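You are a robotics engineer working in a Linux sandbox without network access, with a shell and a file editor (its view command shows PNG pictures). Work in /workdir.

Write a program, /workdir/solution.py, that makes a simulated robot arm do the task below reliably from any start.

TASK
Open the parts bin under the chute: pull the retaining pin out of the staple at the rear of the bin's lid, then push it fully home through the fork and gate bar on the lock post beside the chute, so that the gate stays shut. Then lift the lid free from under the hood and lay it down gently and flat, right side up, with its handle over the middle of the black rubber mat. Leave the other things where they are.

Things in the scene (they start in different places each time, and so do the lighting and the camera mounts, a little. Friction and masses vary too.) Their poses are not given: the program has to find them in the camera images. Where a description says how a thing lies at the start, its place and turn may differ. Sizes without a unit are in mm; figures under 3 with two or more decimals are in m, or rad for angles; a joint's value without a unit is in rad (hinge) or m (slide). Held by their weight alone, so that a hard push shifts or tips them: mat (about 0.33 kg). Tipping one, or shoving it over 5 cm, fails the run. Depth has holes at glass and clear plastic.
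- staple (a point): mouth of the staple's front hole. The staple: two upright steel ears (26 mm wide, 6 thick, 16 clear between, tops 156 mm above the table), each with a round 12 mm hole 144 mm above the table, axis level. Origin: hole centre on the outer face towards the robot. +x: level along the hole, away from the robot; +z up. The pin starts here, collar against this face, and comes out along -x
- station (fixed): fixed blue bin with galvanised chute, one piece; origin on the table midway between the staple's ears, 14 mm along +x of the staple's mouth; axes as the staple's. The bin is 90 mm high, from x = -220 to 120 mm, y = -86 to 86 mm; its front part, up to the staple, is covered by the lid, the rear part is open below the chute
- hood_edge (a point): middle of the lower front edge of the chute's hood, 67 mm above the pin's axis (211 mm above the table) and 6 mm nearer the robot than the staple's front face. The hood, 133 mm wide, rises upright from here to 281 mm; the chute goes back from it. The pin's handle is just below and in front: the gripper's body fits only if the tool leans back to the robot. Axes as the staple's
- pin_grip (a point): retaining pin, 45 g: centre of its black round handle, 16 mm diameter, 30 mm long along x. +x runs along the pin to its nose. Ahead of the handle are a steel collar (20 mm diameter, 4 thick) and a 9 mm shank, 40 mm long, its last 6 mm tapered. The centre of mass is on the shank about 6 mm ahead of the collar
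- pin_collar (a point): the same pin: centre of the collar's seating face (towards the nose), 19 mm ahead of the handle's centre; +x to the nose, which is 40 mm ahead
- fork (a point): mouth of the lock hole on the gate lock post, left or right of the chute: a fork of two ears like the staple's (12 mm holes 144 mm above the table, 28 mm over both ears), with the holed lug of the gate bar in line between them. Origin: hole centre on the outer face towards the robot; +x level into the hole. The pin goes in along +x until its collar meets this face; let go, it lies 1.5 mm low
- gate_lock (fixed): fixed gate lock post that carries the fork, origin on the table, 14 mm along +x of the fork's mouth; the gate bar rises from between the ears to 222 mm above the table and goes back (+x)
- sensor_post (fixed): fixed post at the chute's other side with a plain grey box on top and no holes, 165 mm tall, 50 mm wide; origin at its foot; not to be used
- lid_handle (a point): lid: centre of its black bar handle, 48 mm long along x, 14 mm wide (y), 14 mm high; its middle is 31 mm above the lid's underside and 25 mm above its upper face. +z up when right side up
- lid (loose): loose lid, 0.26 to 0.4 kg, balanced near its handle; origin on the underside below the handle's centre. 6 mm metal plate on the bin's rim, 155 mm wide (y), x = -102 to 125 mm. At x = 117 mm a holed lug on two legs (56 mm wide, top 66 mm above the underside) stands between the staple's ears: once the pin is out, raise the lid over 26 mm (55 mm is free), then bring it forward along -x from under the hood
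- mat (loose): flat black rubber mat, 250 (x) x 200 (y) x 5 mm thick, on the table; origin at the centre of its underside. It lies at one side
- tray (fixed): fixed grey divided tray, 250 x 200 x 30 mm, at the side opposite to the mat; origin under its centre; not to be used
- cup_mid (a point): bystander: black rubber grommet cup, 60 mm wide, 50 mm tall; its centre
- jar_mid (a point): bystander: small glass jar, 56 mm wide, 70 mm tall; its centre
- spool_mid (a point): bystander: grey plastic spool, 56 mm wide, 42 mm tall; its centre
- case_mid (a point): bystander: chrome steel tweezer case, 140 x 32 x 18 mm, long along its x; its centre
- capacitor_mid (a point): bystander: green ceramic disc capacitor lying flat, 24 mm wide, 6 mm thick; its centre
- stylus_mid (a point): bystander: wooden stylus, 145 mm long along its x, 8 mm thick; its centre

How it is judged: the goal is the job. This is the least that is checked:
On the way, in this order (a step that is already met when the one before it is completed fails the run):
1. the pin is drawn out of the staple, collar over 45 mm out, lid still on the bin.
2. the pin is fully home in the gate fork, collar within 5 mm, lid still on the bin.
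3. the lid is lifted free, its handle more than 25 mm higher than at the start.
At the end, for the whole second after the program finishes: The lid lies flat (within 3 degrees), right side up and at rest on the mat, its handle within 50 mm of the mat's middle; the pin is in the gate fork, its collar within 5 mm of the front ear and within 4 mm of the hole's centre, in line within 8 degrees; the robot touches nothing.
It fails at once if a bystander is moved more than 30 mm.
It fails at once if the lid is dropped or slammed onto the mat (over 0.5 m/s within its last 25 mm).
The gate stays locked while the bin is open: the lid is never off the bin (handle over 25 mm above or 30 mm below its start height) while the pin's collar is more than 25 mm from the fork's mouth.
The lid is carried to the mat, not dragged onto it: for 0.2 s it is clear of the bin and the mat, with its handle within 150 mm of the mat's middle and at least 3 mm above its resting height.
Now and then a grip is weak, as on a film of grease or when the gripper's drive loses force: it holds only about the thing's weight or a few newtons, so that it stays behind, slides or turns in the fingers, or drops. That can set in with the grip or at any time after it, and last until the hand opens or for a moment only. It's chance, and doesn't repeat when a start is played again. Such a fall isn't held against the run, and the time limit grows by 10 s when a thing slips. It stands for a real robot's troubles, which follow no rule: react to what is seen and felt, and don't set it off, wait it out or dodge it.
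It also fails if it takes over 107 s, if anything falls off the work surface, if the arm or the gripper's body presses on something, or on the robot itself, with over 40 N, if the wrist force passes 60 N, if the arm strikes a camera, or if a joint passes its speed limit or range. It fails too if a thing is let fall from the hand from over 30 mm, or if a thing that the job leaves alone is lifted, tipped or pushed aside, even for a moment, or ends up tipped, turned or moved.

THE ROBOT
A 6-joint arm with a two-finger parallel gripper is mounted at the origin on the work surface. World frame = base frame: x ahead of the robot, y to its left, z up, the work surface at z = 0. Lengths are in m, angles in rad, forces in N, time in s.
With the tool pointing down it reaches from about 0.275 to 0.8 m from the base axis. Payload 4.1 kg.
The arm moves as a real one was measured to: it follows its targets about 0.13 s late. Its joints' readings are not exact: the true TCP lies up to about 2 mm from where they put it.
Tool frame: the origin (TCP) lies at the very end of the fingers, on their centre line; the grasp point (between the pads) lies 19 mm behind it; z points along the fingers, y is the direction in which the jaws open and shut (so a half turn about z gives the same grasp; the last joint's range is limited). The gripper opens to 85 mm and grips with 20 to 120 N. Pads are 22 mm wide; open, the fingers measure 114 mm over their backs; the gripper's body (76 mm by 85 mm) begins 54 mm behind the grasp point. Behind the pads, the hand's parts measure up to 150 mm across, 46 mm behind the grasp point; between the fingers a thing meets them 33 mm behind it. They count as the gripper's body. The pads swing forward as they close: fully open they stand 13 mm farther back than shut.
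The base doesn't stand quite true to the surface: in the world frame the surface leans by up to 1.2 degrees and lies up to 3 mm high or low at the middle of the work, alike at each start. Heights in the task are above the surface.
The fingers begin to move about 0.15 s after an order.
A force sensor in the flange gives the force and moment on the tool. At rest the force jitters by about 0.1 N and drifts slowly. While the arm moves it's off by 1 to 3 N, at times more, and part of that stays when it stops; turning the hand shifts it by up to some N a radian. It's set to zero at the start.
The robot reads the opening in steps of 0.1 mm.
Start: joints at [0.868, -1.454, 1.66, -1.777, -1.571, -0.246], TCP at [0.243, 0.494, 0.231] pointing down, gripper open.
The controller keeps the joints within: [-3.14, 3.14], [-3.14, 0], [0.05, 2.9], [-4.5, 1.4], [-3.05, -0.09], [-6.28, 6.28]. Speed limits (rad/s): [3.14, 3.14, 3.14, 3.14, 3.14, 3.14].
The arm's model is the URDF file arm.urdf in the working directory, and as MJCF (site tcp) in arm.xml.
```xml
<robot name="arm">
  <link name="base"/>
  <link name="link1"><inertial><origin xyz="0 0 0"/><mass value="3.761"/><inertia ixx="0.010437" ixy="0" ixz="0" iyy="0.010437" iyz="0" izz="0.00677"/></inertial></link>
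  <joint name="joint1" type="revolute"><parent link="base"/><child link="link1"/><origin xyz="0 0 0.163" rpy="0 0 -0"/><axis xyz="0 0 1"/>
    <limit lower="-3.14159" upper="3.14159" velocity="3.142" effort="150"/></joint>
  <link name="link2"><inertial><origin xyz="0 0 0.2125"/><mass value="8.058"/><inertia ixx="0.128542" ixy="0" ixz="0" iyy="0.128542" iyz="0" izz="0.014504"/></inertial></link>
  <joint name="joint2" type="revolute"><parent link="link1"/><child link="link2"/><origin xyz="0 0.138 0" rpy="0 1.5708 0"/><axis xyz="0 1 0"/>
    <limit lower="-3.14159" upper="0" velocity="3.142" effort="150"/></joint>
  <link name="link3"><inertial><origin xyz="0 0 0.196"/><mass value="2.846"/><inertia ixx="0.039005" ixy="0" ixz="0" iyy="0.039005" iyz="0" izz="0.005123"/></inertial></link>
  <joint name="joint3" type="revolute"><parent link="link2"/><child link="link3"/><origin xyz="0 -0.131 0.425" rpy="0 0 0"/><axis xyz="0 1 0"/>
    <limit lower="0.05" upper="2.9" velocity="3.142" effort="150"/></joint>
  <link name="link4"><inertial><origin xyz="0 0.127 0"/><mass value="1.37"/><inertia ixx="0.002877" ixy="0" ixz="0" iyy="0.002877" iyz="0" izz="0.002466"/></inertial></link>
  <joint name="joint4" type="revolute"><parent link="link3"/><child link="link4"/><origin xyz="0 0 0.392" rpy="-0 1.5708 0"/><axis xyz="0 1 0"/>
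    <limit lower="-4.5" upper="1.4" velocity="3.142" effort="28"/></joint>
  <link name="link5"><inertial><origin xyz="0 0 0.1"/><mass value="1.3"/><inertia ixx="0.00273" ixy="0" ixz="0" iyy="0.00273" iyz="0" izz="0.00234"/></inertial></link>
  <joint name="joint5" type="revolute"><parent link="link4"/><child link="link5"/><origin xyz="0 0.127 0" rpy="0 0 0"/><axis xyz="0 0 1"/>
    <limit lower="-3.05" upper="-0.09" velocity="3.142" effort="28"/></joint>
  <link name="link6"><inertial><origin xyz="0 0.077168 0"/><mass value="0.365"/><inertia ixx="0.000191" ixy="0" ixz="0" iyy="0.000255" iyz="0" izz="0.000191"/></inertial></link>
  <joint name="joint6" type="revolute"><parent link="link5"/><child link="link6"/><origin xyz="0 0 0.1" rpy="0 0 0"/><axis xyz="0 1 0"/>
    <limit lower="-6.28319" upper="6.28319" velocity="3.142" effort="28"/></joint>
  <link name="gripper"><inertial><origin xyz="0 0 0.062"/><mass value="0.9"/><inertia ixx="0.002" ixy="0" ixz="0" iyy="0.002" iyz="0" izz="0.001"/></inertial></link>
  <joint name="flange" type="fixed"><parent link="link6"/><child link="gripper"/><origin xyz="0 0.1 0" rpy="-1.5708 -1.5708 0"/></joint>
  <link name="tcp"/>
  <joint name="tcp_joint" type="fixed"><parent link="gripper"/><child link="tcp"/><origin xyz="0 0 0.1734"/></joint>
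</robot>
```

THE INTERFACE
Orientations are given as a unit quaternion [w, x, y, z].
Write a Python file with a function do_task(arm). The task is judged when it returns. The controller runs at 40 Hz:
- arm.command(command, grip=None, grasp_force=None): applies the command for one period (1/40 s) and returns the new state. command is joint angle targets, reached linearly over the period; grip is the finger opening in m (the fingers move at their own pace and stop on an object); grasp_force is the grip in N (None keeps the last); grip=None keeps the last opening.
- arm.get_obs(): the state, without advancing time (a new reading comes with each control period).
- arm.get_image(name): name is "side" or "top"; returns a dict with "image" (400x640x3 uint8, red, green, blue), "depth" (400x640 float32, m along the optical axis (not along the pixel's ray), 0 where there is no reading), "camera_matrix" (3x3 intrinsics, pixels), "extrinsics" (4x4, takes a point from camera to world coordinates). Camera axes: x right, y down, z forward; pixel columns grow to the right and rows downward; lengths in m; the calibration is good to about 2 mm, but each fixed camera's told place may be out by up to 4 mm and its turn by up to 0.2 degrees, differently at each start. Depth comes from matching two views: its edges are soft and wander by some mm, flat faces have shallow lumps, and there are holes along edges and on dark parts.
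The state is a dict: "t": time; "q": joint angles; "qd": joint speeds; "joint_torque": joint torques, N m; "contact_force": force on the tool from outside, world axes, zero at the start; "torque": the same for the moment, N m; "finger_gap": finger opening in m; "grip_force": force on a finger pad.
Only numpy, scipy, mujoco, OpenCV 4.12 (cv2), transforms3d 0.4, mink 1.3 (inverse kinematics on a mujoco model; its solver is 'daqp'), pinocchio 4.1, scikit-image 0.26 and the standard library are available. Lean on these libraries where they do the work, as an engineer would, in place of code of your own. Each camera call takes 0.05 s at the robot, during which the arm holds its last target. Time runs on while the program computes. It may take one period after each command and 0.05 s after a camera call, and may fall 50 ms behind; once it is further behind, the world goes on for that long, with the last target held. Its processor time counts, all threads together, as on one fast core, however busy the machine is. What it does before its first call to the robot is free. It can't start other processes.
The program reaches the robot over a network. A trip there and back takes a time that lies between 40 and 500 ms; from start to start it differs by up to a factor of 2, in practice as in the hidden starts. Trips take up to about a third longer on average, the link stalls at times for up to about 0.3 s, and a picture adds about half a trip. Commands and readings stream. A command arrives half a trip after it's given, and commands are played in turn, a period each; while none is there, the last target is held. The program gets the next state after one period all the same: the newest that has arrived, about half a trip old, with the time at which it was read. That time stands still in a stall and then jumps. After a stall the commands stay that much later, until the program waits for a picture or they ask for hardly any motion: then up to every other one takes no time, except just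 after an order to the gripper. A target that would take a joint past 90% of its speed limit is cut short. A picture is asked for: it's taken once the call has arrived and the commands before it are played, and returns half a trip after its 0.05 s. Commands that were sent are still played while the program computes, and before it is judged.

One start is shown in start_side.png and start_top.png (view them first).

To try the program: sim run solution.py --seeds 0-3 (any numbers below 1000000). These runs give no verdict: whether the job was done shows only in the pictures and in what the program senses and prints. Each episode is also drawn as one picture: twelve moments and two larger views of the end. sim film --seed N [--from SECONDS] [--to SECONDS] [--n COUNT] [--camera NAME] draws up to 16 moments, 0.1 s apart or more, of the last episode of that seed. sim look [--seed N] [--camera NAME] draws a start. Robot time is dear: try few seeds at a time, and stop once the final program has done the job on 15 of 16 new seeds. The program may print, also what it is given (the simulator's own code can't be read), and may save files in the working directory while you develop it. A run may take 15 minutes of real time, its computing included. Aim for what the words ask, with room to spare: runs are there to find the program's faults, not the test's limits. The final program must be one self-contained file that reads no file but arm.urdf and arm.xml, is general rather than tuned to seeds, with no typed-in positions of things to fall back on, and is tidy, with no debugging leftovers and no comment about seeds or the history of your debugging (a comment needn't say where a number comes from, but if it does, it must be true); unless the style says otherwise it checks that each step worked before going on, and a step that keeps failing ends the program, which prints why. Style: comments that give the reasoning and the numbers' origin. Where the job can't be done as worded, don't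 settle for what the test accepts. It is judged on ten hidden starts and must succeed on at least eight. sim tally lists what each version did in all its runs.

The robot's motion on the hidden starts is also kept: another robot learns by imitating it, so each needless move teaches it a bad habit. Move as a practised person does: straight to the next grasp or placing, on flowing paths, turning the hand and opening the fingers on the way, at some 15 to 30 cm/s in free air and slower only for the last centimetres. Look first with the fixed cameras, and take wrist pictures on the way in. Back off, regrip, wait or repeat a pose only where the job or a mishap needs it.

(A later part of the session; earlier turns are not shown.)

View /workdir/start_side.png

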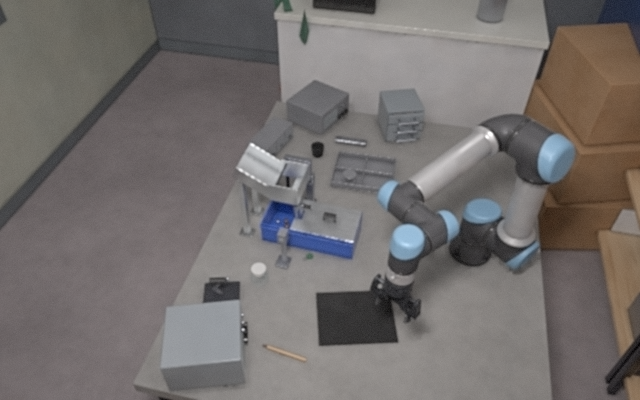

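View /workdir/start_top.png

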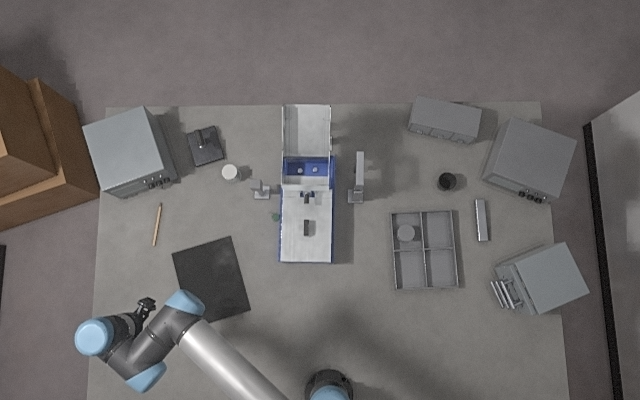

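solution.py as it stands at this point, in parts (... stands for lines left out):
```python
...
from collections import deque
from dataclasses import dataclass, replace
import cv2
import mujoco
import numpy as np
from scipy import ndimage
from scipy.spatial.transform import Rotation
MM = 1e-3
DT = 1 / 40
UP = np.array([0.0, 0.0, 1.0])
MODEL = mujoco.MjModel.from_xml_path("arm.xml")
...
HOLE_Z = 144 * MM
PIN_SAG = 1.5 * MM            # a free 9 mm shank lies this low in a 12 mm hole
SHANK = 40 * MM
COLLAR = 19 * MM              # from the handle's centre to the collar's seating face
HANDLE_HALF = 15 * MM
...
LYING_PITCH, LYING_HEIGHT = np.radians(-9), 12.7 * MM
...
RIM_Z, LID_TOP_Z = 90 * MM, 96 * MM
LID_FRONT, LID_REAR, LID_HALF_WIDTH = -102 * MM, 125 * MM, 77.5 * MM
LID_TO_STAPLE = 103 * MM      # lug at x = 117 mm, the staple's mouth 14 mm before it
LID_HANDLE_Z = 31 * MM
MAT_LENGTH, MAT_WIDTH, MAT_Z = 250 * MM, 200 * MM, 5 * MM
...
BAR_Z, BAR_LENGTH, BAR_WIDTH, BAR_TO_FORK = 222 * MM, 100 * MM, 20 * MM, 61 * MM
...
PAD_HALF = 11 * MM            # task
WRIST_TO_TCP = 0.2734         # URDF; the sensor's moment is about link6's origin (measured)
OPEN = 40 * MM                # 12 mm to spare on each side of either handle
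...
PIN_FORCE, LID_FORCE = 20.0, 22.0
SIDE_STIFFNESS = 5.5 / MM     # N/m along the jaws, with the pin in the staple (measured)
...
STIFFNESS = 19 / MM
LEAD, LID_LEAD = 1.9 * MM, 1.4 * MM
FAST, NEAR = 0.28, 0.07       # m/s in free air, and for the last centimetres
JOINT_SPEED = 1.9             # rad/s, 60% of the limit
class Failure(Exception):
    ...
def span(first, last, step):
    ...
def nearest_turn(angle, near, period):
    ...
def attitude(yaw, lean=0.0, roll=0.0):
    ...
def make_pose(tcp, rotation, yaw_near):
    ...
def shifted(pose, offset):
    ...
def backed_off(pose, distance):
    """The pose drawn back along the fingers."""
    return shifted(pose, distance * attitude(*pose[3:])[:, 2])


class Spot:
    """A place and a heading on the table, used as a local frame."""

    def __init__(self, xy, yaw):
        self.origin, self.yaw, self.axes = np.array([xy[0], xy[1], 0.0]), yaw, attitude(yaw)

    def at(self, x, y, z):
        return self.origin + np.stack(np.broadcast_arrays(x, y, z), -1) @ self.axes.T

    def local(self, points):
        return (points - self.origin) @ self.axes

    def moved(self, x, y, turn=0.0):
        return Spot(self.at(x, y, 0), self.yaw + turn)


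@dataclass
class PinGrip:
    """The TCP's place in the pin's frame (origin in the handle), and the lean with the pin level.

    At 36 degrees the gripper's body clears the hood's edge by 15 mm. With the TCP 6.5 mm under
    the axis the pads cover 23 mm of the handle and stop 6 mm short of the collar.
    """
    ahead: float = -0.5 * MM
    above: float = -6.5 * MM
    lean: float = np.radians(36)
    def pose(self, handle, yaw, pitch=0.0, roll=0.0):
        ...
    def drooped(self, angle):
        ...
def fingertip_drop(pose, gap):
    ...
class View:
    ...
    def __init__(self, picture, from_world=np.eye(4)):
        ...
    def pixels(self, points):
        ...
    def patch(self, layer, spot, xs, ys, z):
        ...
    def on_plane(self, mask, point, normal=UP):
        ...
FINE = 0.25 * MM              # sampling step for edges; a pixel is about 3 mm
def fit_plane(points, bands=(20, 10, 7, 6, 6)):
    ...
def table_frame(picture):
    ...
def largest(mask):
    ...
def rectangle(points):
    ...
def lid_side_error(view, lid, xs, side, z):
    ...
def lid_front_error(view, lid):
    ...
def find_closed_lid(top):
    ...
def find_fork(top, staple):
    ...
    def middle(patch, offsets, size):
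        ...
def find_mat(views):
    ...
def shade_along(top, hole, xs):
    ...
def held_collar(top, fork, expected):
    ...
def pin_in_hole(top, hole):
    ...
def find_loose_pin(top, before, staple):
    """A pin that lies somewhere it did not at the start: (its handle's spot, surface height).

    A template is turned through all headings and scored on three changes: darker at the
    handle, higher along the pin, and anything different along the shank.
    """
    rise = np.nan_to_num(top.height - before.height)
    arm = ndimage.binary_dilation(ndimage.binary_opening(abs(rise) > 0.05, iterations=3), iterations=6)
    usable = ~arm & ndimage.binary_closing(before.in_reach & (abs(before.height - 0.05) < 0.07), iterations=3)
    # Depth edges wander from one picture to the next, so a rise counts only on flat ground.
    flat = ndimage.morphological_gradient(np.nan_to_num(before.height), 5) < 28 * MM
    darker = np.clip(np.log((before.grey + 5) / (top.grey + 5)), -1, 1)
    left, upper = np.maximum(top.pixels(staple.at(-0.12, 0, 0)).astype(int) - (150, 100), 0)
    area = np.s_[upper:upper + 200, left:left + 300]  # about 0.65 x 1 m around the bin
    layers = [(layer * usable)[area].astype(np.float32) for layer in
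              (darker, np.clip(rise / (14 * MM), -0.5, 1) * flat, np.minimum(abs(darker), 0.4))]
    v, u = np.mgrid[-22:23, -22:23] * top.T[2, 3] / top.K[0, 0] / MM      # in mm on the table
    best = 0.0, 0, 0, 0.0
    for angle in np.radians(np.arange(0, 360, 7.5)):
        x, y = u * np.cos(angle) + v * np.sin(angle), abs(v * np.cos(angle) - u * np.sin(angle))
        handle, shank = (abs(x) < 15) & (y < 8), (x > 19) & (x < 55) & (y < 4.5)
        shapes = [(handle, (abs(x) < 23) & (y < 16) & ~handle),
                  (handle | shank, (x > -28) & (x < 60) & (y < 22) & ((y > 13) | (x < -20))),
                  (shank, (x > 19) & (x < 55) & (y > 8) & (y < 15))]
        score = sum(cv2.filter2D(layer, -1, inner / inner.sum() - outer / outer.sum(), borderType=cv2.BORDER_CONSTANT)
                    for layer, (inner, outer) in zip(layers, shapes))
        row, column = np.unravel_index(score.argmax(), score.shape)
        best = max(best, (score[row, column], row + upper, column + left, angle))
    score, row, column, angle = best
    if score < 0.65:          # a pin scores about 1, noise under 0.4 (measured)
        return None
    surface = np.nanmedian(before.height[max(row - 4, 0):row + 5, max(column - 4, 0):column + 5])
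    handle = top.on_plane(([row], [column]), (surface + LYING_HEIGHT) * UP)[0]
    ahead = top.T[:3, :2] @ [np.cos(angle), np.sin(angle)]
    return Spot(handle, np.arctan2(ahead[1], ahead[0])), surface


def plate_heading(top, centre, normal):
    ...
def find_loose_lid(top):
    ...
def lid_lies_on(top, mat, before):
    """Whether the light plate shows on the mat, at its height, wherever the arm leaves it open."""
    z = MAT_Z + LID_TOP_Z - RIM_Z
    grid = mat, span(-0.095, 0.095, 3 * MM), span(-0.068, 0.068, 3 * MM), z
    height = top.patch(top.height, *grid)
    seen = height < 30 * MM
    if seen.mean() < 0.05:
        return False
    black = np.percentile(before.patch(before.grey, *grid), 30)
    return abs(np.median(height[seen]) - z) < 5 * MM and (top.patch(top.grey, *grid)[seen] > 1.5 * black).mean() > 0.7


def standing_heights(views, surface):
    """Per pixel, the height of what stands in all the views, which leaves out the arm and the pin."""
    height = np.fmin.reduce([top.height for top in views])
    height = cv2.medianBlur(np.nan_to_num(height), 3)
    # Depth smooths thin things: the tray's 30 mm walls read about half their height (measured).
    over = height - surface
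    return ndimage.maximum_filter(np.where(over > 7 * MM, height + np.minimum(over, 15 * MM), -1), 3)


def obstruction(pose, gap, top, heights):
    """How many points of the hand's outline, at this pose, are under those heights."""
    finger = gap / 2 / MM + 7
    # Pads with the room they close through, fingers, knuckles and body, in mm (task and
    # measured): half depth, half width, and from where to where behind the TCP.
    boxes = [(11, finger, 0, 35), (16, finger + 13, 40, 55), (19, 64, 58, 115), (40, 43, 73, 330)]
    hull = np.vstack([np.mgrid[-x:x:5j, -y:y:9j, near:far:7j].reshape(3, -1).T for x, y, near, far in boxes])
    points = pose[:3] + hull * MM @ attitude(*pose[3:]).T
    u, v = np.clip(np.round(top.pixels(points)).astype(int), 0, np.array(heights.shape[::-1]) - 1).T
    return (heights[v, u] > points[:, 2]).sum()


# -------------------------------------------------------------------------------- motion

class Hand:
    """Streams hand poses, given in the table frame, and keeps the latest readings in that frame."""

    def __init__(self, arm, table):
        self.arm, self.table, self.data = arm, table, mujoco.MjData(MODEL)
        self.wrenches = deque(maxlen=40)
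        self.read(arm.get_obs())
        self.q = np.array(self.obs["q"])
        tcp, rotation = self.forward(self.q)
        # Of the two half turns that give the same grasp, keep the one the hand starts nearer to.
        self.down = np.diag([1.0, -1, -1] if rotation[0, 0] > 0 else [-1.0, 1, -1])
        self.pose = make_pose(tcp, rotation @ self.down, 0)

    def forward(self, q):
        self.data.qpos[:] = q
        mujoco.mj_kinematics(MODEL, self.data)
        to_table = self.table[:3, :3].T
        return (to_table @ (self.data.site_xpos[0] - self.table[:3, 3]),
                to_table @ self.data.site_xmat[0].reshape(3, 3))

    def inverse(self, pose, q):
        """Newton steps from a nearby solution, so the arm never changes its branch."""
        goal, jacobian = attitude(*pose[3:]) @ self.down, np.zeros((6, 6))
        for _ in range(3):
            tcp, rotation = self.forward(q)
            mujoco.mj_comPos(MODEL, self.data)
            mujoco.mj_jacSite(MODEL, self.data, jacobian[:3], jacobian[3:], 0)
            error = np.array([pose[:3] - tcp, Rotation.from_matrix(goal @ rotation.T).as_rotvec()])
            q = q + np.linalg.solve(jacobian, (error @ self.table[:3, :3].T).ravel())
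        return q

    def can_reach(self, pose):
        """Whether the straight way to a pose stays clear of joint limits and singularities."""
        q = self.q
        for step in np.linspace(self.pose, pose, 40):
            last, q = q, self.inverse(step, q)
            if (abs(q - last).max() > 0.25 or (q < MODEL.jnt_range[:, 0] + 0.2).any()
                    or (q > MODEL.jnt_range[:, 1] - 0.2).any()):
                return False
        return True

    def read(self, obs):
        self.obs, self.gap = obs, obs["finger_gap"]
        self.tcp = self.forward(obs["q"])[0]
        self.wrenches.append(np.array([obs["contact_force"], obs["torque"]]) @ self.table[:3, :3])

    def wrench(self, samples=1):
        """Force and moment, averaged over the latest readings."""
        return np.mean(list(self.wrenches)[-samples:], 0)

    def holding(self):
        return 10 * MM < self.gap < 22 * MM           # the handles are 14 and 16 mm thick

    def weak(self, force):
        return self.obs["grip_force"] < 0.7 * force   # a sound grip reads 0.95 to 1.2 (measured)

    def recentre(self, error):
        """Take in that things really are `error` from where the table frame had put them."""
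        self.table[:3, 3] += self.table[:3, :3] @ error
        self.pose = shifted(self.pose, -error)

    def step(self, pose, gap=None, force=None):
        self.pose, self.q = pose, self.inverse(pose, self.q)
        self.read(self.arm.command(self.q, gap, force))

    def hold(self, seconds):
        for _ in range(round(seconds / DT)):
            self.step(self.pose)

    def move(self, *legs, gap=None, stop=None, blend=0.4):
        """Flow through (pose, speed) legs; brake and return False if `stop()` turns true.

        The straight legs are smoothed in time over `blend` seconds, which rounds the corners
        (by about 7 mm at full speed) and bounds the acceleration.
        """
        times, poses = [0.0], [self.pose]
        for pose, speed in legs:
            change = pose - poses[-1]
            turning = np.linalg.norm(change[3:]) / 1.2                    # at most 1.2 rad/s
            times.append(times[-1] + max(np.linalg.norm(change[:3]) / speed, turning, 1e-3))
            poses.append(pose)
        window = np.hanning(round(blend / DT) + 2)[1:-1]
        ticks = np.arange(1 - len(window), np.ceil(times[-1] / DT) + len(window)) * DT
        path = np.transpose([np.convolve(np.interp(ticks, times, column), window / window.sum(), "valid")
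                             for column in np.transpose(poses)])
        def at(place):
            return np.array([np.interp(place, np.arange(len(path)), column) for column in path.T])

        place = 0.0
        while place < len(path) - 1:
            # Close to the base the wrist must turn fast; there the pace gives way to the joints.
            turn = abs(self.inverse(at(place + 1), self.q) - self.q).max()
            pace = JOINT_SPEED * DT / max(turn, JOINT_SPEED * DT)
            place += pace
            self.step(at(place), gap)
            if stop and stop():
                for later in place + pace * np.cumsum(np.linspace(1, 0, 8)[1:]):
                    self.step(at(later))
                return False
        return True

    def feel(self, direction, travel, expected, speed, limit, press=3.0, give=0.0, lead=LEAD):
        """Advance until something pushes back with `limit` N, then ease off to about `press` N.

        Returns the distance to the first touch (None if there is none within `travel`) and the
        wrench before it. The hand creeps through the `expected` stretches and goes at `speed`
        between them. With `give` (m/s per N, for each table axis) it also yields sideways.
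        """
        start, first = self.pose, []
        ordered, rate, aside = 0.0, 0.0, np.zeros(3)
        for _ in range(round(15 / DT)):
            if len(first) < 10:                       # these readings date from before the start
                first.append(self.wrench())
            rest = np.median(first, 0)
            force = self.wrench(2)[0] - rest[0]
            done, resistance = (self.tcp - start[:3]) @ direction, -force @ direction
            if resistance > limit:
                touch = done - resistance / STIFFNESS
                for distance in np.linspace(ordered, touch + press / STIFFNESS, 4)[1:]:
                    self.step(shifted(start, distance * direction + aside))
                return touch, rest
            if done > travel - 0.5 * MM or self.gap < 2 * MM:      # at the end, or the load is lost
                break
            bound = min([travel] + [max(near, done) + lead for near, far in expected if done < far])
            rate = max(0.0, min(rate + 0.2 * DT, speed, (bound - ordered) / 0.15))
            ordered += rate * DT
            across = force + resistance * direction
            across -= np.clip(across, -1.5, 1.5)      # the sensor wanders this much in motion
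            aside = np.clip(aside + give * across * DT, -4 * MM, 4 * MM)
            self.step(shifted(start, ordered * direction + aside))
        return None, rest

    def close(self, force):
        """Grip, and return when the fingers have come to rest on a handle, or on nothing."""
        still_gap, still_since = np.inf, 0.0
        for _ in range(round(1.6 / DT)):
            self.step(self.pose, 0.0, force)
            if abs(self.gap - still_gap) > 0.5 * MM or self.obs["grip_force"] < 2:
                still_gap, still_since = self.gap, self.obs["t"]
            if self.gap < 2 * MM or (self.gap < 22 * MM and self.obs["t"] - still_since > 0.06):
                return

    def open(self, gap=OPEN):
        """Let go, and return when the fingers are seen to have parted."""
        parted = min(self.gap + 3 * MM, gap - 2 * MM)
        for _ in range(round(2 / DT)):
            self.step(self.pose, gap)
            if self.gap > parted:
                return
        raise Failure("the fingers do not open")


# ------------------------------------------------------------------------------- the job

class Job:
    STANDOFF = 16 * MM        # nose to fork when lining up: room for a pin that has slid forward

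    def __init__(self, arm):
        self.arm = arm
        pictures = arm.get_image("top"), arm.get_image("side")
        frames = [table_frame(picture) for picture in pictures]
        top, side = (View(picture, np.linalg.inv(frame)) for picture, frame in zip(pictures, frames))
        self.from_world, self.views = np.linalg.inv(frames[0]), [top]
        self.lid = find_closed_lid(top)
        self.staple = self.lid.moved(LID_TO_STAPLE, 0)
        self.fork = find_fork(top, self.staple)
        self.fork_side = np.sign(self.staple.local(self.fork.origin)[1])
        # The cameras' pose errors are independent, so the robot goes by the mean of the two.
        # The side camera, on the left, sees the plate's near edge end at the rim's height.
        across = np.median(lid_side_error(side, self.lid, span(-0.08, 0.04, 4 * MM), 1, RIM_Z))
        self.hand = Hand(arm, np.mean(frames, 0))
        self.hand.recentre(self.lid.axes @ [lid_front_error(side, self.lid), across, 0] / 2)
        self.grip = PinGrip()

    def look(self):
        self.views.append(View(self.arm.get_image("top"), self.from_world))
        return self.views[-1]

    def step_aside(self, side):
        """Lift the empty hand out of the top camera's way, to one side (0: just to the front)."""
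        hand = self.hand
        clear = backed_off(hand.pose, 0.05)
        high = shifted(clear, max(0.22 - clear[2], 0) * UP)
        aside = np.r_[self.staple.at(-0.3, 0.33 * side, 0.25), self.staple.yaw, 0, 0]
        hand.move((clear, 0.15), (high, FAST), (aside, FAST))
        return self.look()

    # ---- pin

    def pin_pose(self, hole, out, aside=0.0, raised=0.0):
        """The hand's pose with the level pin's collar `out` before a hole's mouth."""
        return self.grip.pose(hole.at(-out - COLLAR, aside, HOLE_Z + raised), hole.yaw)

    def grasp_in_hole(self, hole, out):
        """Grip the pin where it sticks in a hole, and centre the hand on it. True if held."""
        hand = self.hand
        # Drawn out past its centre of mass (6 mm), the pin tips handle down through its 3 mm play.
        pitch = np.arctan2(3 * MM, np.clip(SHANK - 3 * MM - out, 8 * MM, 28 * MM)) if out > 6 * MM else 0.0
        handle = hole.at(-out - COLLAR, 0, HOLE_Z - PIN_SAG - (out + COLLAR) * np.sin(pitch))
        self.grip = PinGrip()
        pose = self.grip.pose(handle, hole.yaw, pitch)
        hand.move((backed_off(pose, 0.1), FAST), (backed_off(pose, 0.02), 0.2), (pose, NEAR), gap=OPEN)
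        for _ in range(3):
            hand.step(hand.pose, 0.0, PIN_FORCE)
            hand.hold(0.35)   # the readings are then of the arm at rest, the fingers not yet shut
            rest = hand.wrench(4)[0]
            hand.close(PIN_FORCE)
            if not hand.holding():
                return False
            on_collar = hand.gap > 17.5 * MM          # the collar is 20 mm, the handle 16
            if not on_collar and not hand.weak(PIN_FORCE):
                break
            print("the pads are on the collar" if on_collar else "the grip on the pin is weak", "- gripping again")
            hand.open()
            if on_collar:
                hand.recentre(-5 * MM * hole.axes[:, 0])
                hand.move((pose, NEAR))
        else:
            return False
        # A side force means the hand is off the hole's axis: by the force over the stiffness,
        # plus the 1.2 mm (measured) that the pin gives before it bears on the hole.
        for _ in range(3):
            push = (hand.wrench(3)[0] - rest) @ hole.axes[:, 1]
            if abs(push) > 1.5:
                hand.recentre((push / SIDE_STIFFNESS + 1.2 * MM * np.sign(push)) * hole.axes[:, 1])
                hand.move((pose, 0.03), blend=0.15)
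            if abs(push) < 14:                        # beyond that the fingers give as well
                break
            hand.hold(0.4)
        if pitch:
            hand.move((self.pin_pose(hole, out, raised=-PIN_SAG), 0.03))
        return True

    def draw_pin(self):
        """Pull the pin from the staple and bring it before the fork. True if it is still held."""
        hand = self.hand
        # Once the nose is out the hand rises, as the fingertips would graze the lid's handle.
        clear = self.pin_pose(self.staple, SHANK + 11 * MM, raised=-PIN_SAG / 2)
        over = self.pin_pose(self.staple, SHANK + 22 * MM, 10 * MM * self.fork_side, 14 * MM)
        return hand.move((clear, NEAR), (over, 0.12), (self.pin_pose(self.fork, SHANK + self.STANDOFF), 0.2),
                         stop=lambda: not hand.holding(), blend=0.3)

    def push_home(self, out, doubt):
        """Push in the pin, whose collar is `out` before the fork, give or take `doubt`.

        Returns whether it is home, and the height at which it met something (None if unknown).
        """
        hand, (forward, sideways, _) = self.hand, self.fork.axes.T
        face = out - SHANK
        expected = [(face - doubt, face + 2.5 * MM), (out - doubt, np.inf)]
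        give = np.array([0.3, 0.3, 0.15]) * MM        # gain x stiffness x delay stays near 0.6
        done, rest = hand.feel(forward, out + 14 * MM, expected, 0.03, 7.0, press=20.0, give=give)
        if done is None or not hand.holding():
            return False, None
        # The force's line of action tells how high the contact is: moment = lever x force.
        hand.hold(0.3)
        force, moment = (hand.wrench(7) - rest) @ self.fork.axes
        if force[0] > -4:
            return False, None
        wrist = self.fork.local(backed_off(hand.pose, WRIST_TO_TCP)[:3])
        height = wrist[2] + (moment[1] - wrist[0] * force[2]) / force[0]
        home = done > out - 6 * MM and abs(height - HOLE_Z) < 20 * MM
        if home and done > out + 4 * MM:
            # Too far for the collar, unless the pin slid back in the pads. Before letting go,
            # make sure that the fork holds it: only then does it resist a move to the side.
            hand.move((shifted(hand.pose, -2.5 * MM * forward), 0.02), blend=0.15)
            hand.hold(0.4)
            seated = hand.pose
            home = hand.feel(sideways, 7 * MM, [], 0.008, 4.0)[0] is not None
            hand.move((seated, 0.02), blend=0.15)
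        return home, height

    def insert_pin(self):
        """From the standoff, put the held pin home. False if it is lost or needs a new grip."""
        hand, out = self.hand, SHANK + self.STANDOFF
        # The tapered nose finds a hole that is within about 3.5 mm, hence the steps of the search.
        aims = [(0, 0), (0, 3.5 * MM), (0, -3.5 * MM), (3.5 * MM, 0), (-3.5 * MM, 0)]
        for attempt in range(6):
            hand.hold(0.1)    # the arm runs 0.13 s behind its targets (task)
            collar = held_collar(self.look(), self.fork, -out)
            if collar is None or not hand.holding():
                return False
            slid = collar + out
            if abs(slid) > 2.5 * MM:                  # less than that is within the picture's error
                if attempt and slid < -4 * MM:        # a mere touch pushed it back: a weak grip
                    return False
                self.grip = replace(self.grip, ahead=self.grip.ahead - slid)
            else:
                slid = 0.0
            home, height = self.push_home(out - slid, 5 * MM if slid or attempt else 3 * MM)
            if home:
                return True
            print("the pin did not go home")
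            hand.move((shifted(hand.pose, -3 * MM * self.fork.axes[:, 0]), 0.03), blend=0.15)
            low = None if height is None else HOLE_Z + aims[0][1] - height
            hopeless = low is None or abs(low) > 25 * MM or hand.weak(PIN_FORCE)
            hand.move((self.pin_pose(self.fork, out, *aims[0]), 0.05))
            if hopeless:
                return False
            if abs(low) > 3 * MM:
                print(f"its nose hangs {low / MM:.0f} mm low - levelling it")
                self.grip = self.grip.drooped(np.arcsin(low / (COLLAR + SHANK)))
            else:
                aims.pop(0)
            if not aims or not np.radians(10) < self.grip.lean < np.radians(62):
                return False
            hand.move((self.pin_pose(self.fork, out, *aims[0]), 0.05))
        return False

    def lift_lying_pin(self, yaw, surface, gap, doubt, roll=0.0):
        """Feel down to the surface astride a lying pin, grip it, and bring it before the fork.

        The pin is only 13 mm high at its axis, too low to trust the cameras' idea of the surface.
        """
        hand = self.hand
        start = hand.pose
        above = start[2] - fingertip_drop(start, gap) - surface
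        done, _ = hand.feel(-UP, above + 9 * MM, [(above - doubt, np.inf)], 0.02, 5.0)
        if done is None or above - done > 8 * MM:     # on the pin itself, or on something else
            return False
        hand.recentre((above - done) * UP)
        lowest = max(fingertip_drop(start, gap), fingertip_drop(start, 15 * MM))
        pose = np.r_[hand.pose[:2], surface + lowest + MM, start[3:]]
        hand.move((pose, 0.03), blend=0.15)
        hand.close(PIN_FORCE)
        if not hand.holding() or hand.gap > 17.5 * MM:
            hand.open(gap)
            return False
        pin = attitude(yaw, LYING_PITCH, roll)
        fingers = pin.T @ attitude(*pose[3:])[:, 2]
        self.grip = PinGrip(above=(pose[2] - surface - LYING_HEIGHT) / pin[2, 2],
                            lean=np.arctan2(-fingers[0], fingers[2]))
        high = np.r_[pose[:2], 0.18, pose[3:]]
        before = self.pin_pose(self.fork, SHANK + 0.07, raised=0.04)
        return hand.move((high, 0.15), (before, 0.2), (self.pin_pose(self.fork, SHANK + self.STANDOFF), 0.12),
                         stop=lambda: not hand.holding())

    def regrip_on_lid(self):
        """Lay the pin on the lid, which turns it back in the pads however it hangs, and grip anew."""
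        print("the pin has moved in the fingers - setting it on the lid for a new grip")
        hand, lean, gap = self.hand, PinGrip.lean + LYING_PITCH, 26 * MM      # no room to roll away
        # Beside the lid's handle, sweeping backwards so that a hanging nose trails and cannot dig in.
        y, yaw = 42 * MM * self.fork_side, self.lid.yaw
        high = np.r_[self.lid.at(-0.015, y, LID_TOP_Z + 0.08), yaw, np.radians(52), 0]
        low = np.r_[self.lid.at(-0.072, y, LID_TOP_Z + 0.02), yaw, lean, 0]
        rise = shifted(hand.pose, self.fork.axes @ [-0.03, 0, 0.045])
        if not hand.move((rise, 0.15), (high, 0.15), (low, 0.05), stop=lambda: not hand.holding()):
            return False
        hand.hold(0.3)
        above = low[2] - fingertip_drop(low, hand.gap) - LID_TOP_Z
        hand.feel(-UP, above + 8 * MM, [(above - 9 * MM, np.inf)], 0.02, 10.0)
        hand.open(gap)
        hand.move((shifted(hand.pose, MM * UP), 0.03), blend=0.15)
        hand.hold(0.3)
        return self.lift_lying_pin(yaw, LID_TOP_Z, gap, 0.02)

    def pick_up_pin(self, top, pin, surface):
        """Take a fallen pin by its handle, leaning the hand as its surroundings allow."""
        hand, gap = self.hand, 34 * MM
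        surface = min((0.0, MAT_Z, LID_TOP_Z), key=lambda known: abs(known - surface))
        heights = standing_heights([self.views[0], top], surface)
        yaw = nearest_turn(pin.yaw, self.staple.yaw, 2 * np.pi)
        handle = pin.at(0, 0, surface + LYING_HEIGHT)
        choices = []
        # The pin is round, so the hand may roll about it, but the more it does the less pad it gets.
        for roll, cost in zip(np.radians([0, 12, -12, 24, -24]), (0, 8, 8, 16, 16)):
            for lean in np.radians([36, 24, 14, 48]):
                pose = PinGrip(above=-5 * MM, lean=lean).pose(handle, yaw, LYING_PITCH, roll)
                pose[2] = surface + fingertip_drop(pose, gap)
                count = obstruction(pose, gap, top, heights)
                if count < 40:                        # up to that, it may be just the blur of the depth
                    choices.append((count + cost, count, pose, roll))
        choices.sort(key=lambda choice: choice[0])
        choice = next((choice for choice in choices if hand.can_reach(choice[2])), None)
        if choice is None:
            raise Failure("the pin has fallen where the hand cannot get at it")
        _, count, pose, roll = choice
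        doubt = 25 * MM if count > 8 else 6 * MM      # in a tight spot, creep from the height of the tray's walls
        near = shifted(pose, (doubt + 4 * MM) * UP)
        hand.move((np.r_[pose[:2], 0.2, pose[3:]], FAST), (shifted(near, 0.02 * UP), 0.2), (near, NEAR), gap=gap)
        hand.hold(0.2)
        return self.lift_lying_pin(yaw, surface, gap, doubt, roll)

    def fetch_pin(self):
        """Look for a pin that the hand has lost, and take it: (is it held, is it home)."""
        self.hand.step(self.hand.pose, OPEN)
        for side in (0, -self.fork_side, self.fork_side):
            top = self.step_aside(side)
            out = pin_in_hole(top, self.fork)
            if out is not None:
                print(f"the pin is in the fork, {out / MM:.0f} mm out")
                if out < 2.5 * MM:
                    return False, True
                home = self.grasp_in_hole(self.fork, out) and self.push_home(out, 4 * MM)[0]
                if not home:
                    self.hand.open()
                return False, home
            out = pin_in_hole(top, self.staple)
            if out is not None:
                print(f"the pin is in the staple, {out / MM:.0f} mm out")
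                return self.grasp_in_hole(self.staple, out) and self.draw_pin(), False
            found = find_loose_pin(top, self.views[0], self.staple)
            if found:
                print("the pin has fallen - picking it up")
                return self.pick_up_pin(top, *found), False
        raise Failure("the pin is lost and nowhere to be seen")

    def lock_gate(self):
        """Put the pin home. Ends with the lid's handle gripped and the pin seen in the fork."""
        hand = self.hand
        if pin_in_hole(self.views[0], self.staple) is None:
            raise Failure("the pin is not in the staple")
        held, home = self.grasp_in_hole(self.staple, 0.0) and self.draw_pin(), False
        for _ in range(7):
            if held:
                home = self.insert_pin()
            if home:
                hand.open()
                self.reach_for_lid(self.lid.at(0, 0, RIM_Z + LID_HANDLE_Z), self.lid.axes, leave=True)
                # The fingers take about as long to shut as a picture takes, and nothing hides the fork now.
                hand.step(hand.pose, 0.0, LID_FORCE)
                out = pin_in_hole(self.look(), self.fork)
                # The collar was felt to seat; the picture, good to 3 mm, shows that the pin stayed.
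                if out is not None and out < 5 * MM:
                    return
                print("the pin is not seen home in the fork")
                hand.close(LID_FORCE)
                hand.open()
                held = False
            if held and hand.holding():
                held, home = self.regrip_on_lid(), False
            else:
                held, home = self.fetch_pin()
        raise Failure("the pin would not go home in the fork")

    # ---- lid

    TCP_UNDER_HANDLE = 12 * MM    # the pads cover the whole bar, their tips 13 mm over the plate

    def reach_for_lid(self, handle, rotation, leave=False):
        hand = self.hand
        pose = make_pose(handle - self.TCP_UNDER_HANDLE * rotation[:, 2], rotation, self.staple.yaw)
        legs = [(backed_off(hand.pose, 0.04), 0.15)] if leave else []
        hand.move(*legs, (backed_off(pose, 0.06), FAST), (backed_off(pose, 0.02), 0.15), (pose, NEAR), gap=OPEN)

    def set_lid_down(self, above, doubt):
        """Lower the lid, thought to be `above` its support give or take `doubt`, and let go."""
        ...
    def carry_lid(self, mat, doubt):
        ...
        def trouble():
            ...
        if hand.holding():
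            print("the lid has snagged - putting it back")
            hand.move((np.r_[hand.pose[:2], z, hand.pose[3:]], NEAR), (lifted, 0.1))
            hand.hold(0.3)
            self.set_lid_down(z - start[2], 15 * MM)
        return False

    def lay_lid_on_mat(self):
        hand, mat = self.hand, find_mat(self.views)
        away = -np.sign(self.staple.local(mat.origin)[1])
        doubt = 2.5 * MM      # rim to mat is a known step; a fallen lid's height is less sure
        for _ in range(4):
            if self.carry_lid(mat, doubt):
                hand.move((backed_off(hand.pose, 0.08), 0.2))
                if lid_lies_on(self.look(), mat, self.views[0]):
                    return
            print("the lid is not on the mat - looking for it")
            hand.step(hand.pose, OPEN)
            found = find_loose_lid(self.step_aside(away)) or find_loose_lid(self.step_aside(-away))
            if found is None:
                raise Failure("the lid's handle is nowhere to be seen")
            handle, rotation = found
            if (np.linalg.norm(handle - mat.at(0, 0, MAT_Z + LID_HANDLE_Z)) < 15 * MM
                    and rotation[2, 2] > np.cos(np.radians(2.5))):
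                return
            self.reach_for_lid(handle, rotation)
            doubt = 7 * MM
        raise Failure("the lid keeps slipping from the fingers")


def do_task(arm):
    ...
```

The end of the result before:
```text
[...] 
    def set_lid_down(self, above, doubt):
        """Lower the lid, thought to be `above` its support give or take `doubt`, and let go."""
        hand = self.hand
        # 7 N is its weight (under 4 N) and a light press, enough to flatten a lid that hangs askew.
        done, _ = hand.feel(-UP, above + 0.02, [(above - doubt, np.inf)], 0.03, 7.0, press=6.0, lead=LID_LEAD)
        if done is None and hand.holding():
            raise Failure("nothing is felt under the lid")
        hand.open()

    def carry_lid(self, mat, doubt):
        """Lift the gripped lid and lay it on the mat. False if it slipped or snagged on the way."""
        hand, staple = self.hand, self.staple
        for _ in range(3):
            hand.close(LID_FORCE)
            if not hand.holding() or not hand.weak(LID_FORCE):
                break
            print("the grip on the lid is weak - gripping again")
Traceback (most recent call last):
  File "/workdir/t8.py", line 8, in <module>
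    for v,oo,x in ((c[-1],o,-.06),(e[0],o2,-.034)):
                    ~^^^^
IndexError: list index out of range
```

```bash
cd /workdir; cat > e7.py <<'E'
exec(open('ed.py').read())
rep("        self.wrenches = deque(maxlen=40)\n","        self.wrenches = deque(maxlen=10)\n        self.idle_forces = deque(maxlen=4)            # the sensor's offset just before a grasp\n")
rep('''@ self.table[:3, :3])

    def wrench''','''@ self.table[:3, :3])
        if self.gap > 32 * MM:
            self.idle_forces.append(self.wrenches[-1][0])

    def wrench''')
between("            hand.step(hand.pose, 0.0, PIN_FORCE)\n","            hand.close(PIN_FORCE)","")
rep("(hand.wrench(3)[0] - rest) @ hole","(hand.wrench(3)[0] - np.mean(hand.idle_forces, 0)) @ hole")
rep("np.transpose(poses)])\n        def at","np.transpose(poses)])\n\n        def at")
rep("noise under 0.4 (measured)","noise up to about 0.4 (measured)")
rep("edge by 15 mm","edge by over 15 mm")
rep("(by about 7 mm at full speed)","(by under 1 cm at full speed)")
rep('''    return abs(np.median(height[seen]) - z) < 5 * MM and (top.patch(top.grey, *grid)[seen] > 1.5 * black).mean() > 0.7''','''    light = top.patch(top.grey, *grid)[seen] > 1.5 * black
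    return abs(np.median(height[seen]) - z) < 5 * MM and light.mean() > 0.7''')
rep('''    height = np.fmin.reduce([top.height for top in views])
    height = cv2.medianBlur(np.nan_to_num(height), 3)''','''    height = cv2.medianBlur(np.nan_to_num(np.fmin.reduce([top.height for top in views])), 3)''')
rep("        doubt = 25 * MM if count > 8 else 6 * MM      # in a tight spot, creep from the height of the tray's walls","        doubt = 25 * MM if count > 8 else 6 * MM      # in a tight spot, creep from higher up")
rep('''    def reach_for_lid(self, handle, rotation, leave=False):
''','''    def reach_for_lid(self, handle, rotation, leave=False):
        """Bring the open fingers astride the handle; `leave` first draws them back off the pin."""
''')
rep('''    def lay_lid_on_mat(self):
''','''    def lay_lid_on_mat(self):
        """From the grip on the lid's handle to the lid seen on the mat, fetching it if it slips."""
''')
rep('''class Job:
''','''class Job:
    """The task's steps, each with its check and its way out of a mishap."""

''')
rep("    TCP_UNDER_HANDLE = 12 * MM    # the pads cover the whole bar, their tips 13 mm over the plate\n\n","")
rep("has slid forward\n","has slid forward\n    TCP_UNDER_HANDLE = 12 * MM    # the pads cover the lid's whole bar, their tips 13 mm over the plate\n")
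open('solution.py','w').write(s)
E
python3 e7.py
droop(){ (cat solution.py harness.txt; cat <<E
_G=PinGrip;_first=[True];_g=Job.grasp_in_hole
def _gi(s,hole,out):
    global PinGrip
    if _first[0]: PinGrip=lambda:_G(ahead=0.002,above=-0.005,lean=np.radians($2))
    r=_g(s,hole,out);PinGrip=_G
    if _first[0]:
        s.hand.move((s.pin_pose(s.staple,0.046,raised=-.001),.05),(s.pin_pose(s.staple,0.052,0.0,0.03),.05))
        s.grip=_G();s.draw_pin=lambda:(s.__dict__.pop('draw_pin'),s.hand.move((s.pin_pose(s.fork,.07,0,.03),.1),(s.pin_pose(s.fork,.056),.1)))[1]
    _first[0]=False
    return r
Job.grasp_in_hole=_gi
E
) > $1; }; droop f1.py 54; droop f2.py 66
sim run f1.py --seeds 16 >o1 & sim run f2.py --seeds 17 >o2; wait; cat o1 o2
```

```text
seed 16: ran (47.05 s, 0.07 s of it while the program computed)
  peaks (forces smoothed over 0.04 s; joint_speed as a share of its limit): {'wrist_N': 38.46, 'joint_speed': 0.58}
  printed:
      [0.0-0.0 #0] recentre[2.8, 0.7, 0.0] -> None
      [0.0-0.0 #0] pin_in_hole -> 0.5
      [4.5-4.5 #149] recentre[0.2, 3.2, 0.0] -> None
      [0.0-6.7 #0] grasp_in_hole -> True
      [9.2-9.2 #333] held_collar -> -55.7
      [9.2-12.6 #333] feel(70.0,) -> (21.4, '.')
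      [9.2-12.9 #333] push_home -> (np.False_, 121.7)
    the pin did not go home
    its nose hangs 22 mm low - levelling it
      [14.8-14.8 #540] held_collar -> -60.2
    the pin has moved in the fingers - setting it on the lid for a new grip
      [18.6-23.2 #679] feel(23.4,) -> (14.3, '.')
      [24.2-26.5 #898] feel(11.6,) -> (6.2, '.')
      [26.5-26.5 #991] recentre[-0.0, -0.0, -3.6] -> None
      [24.2-29.4 #898] lift_lying_pin -> True
      [29.4-29.4 #1110] held_collar -> -60.7
      [29.4-36.1 #1110] feel(74.7,) -> (60.4, '.')
      [29.4-36.4 #1110] push_home -> (np.True_, 143.2)
      [36.8-38.6 #1388] reach_for_lid -> None
      [38.6-38.6 #1461] pin_in_hole -> 1.0
    the pin is home in the gate fork
      [38.6-38.6 #1461] find_mat -> ([422.9, 299.6], 7.3)
      [42.6-43.7 #1598] feel(23.5,) -> (2.4, '.')
      [38.6-44.2 #1461] carry_lid -> True
      [45.0-45.0 #1691] lid_lies_on -> True
    the lid lies on the mat
    34233527 weak samples 22 (np.float64(4.4667), np.float64(36.7917))
seed 16 drawn, picture: /workdir/pics/film_30_16.png
1 run
seed 17: ran (41.73 s, 0.07 s of it while the program computed)
  peaks (forces smoothed over 0.04 s; joint_speed as a share of its limit): {'wrist_N': 28.81, 'joint_speed': 0.59}
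  printed:
      [0.0-0.0 #0] recentre[4.0, -3.2, 0.0] -> None
      [0.0-0.0 #0] pin_in_hole -> 0.7
      [0.0-6.9 #0] grasp_in_hole -> True
      [9.3-9.3 #334] held_collar -> None
    the pin has moved in the fingers - setting it on the lid for a new grip
      [13.3-18.9 #473] feel(23.4,) -> (16.2, '.')
      [19.9-21.8 #739] feel(9.7,) -> (4.4, '.')
      [21.8-21.8 #815] recentre[-0.0, -0.0, -3.6] -> None
      [19.9-24.8 #739] lift_lying_pin -> True
      [24.9-24.9 #936] held_collar -> -54.5
      [24.9-30.4 #936] feel(70.0,) -> (54.5, '.')
      [24.9-30.7 #936] push_home -> (np.True_, 144.4)
      [31.2-33.0 #1169] reach_for_lid -> None
      [33.0-33.0 #1242] pin_in_hole -> 1.0
    the pin is home in the gate fork
      [33.0-33.0 #1242] find_mat -> ([405.9, -352.4], -10.0)
      [37.0-38.4 #1380] feel(23.5,) -> (3.0, '.')
      [33.0-38.9 #1242] carry_lid -> True
      [39.7-39.7 #1487] lid_lies_on -> True
    the lid lies on the mat
    36902114 weak samples 78 (np.float64(4.8417), np.float64(38.85))
seed 17 drawn, picture: /workdir/pics/film_31_17.png
1 run
```

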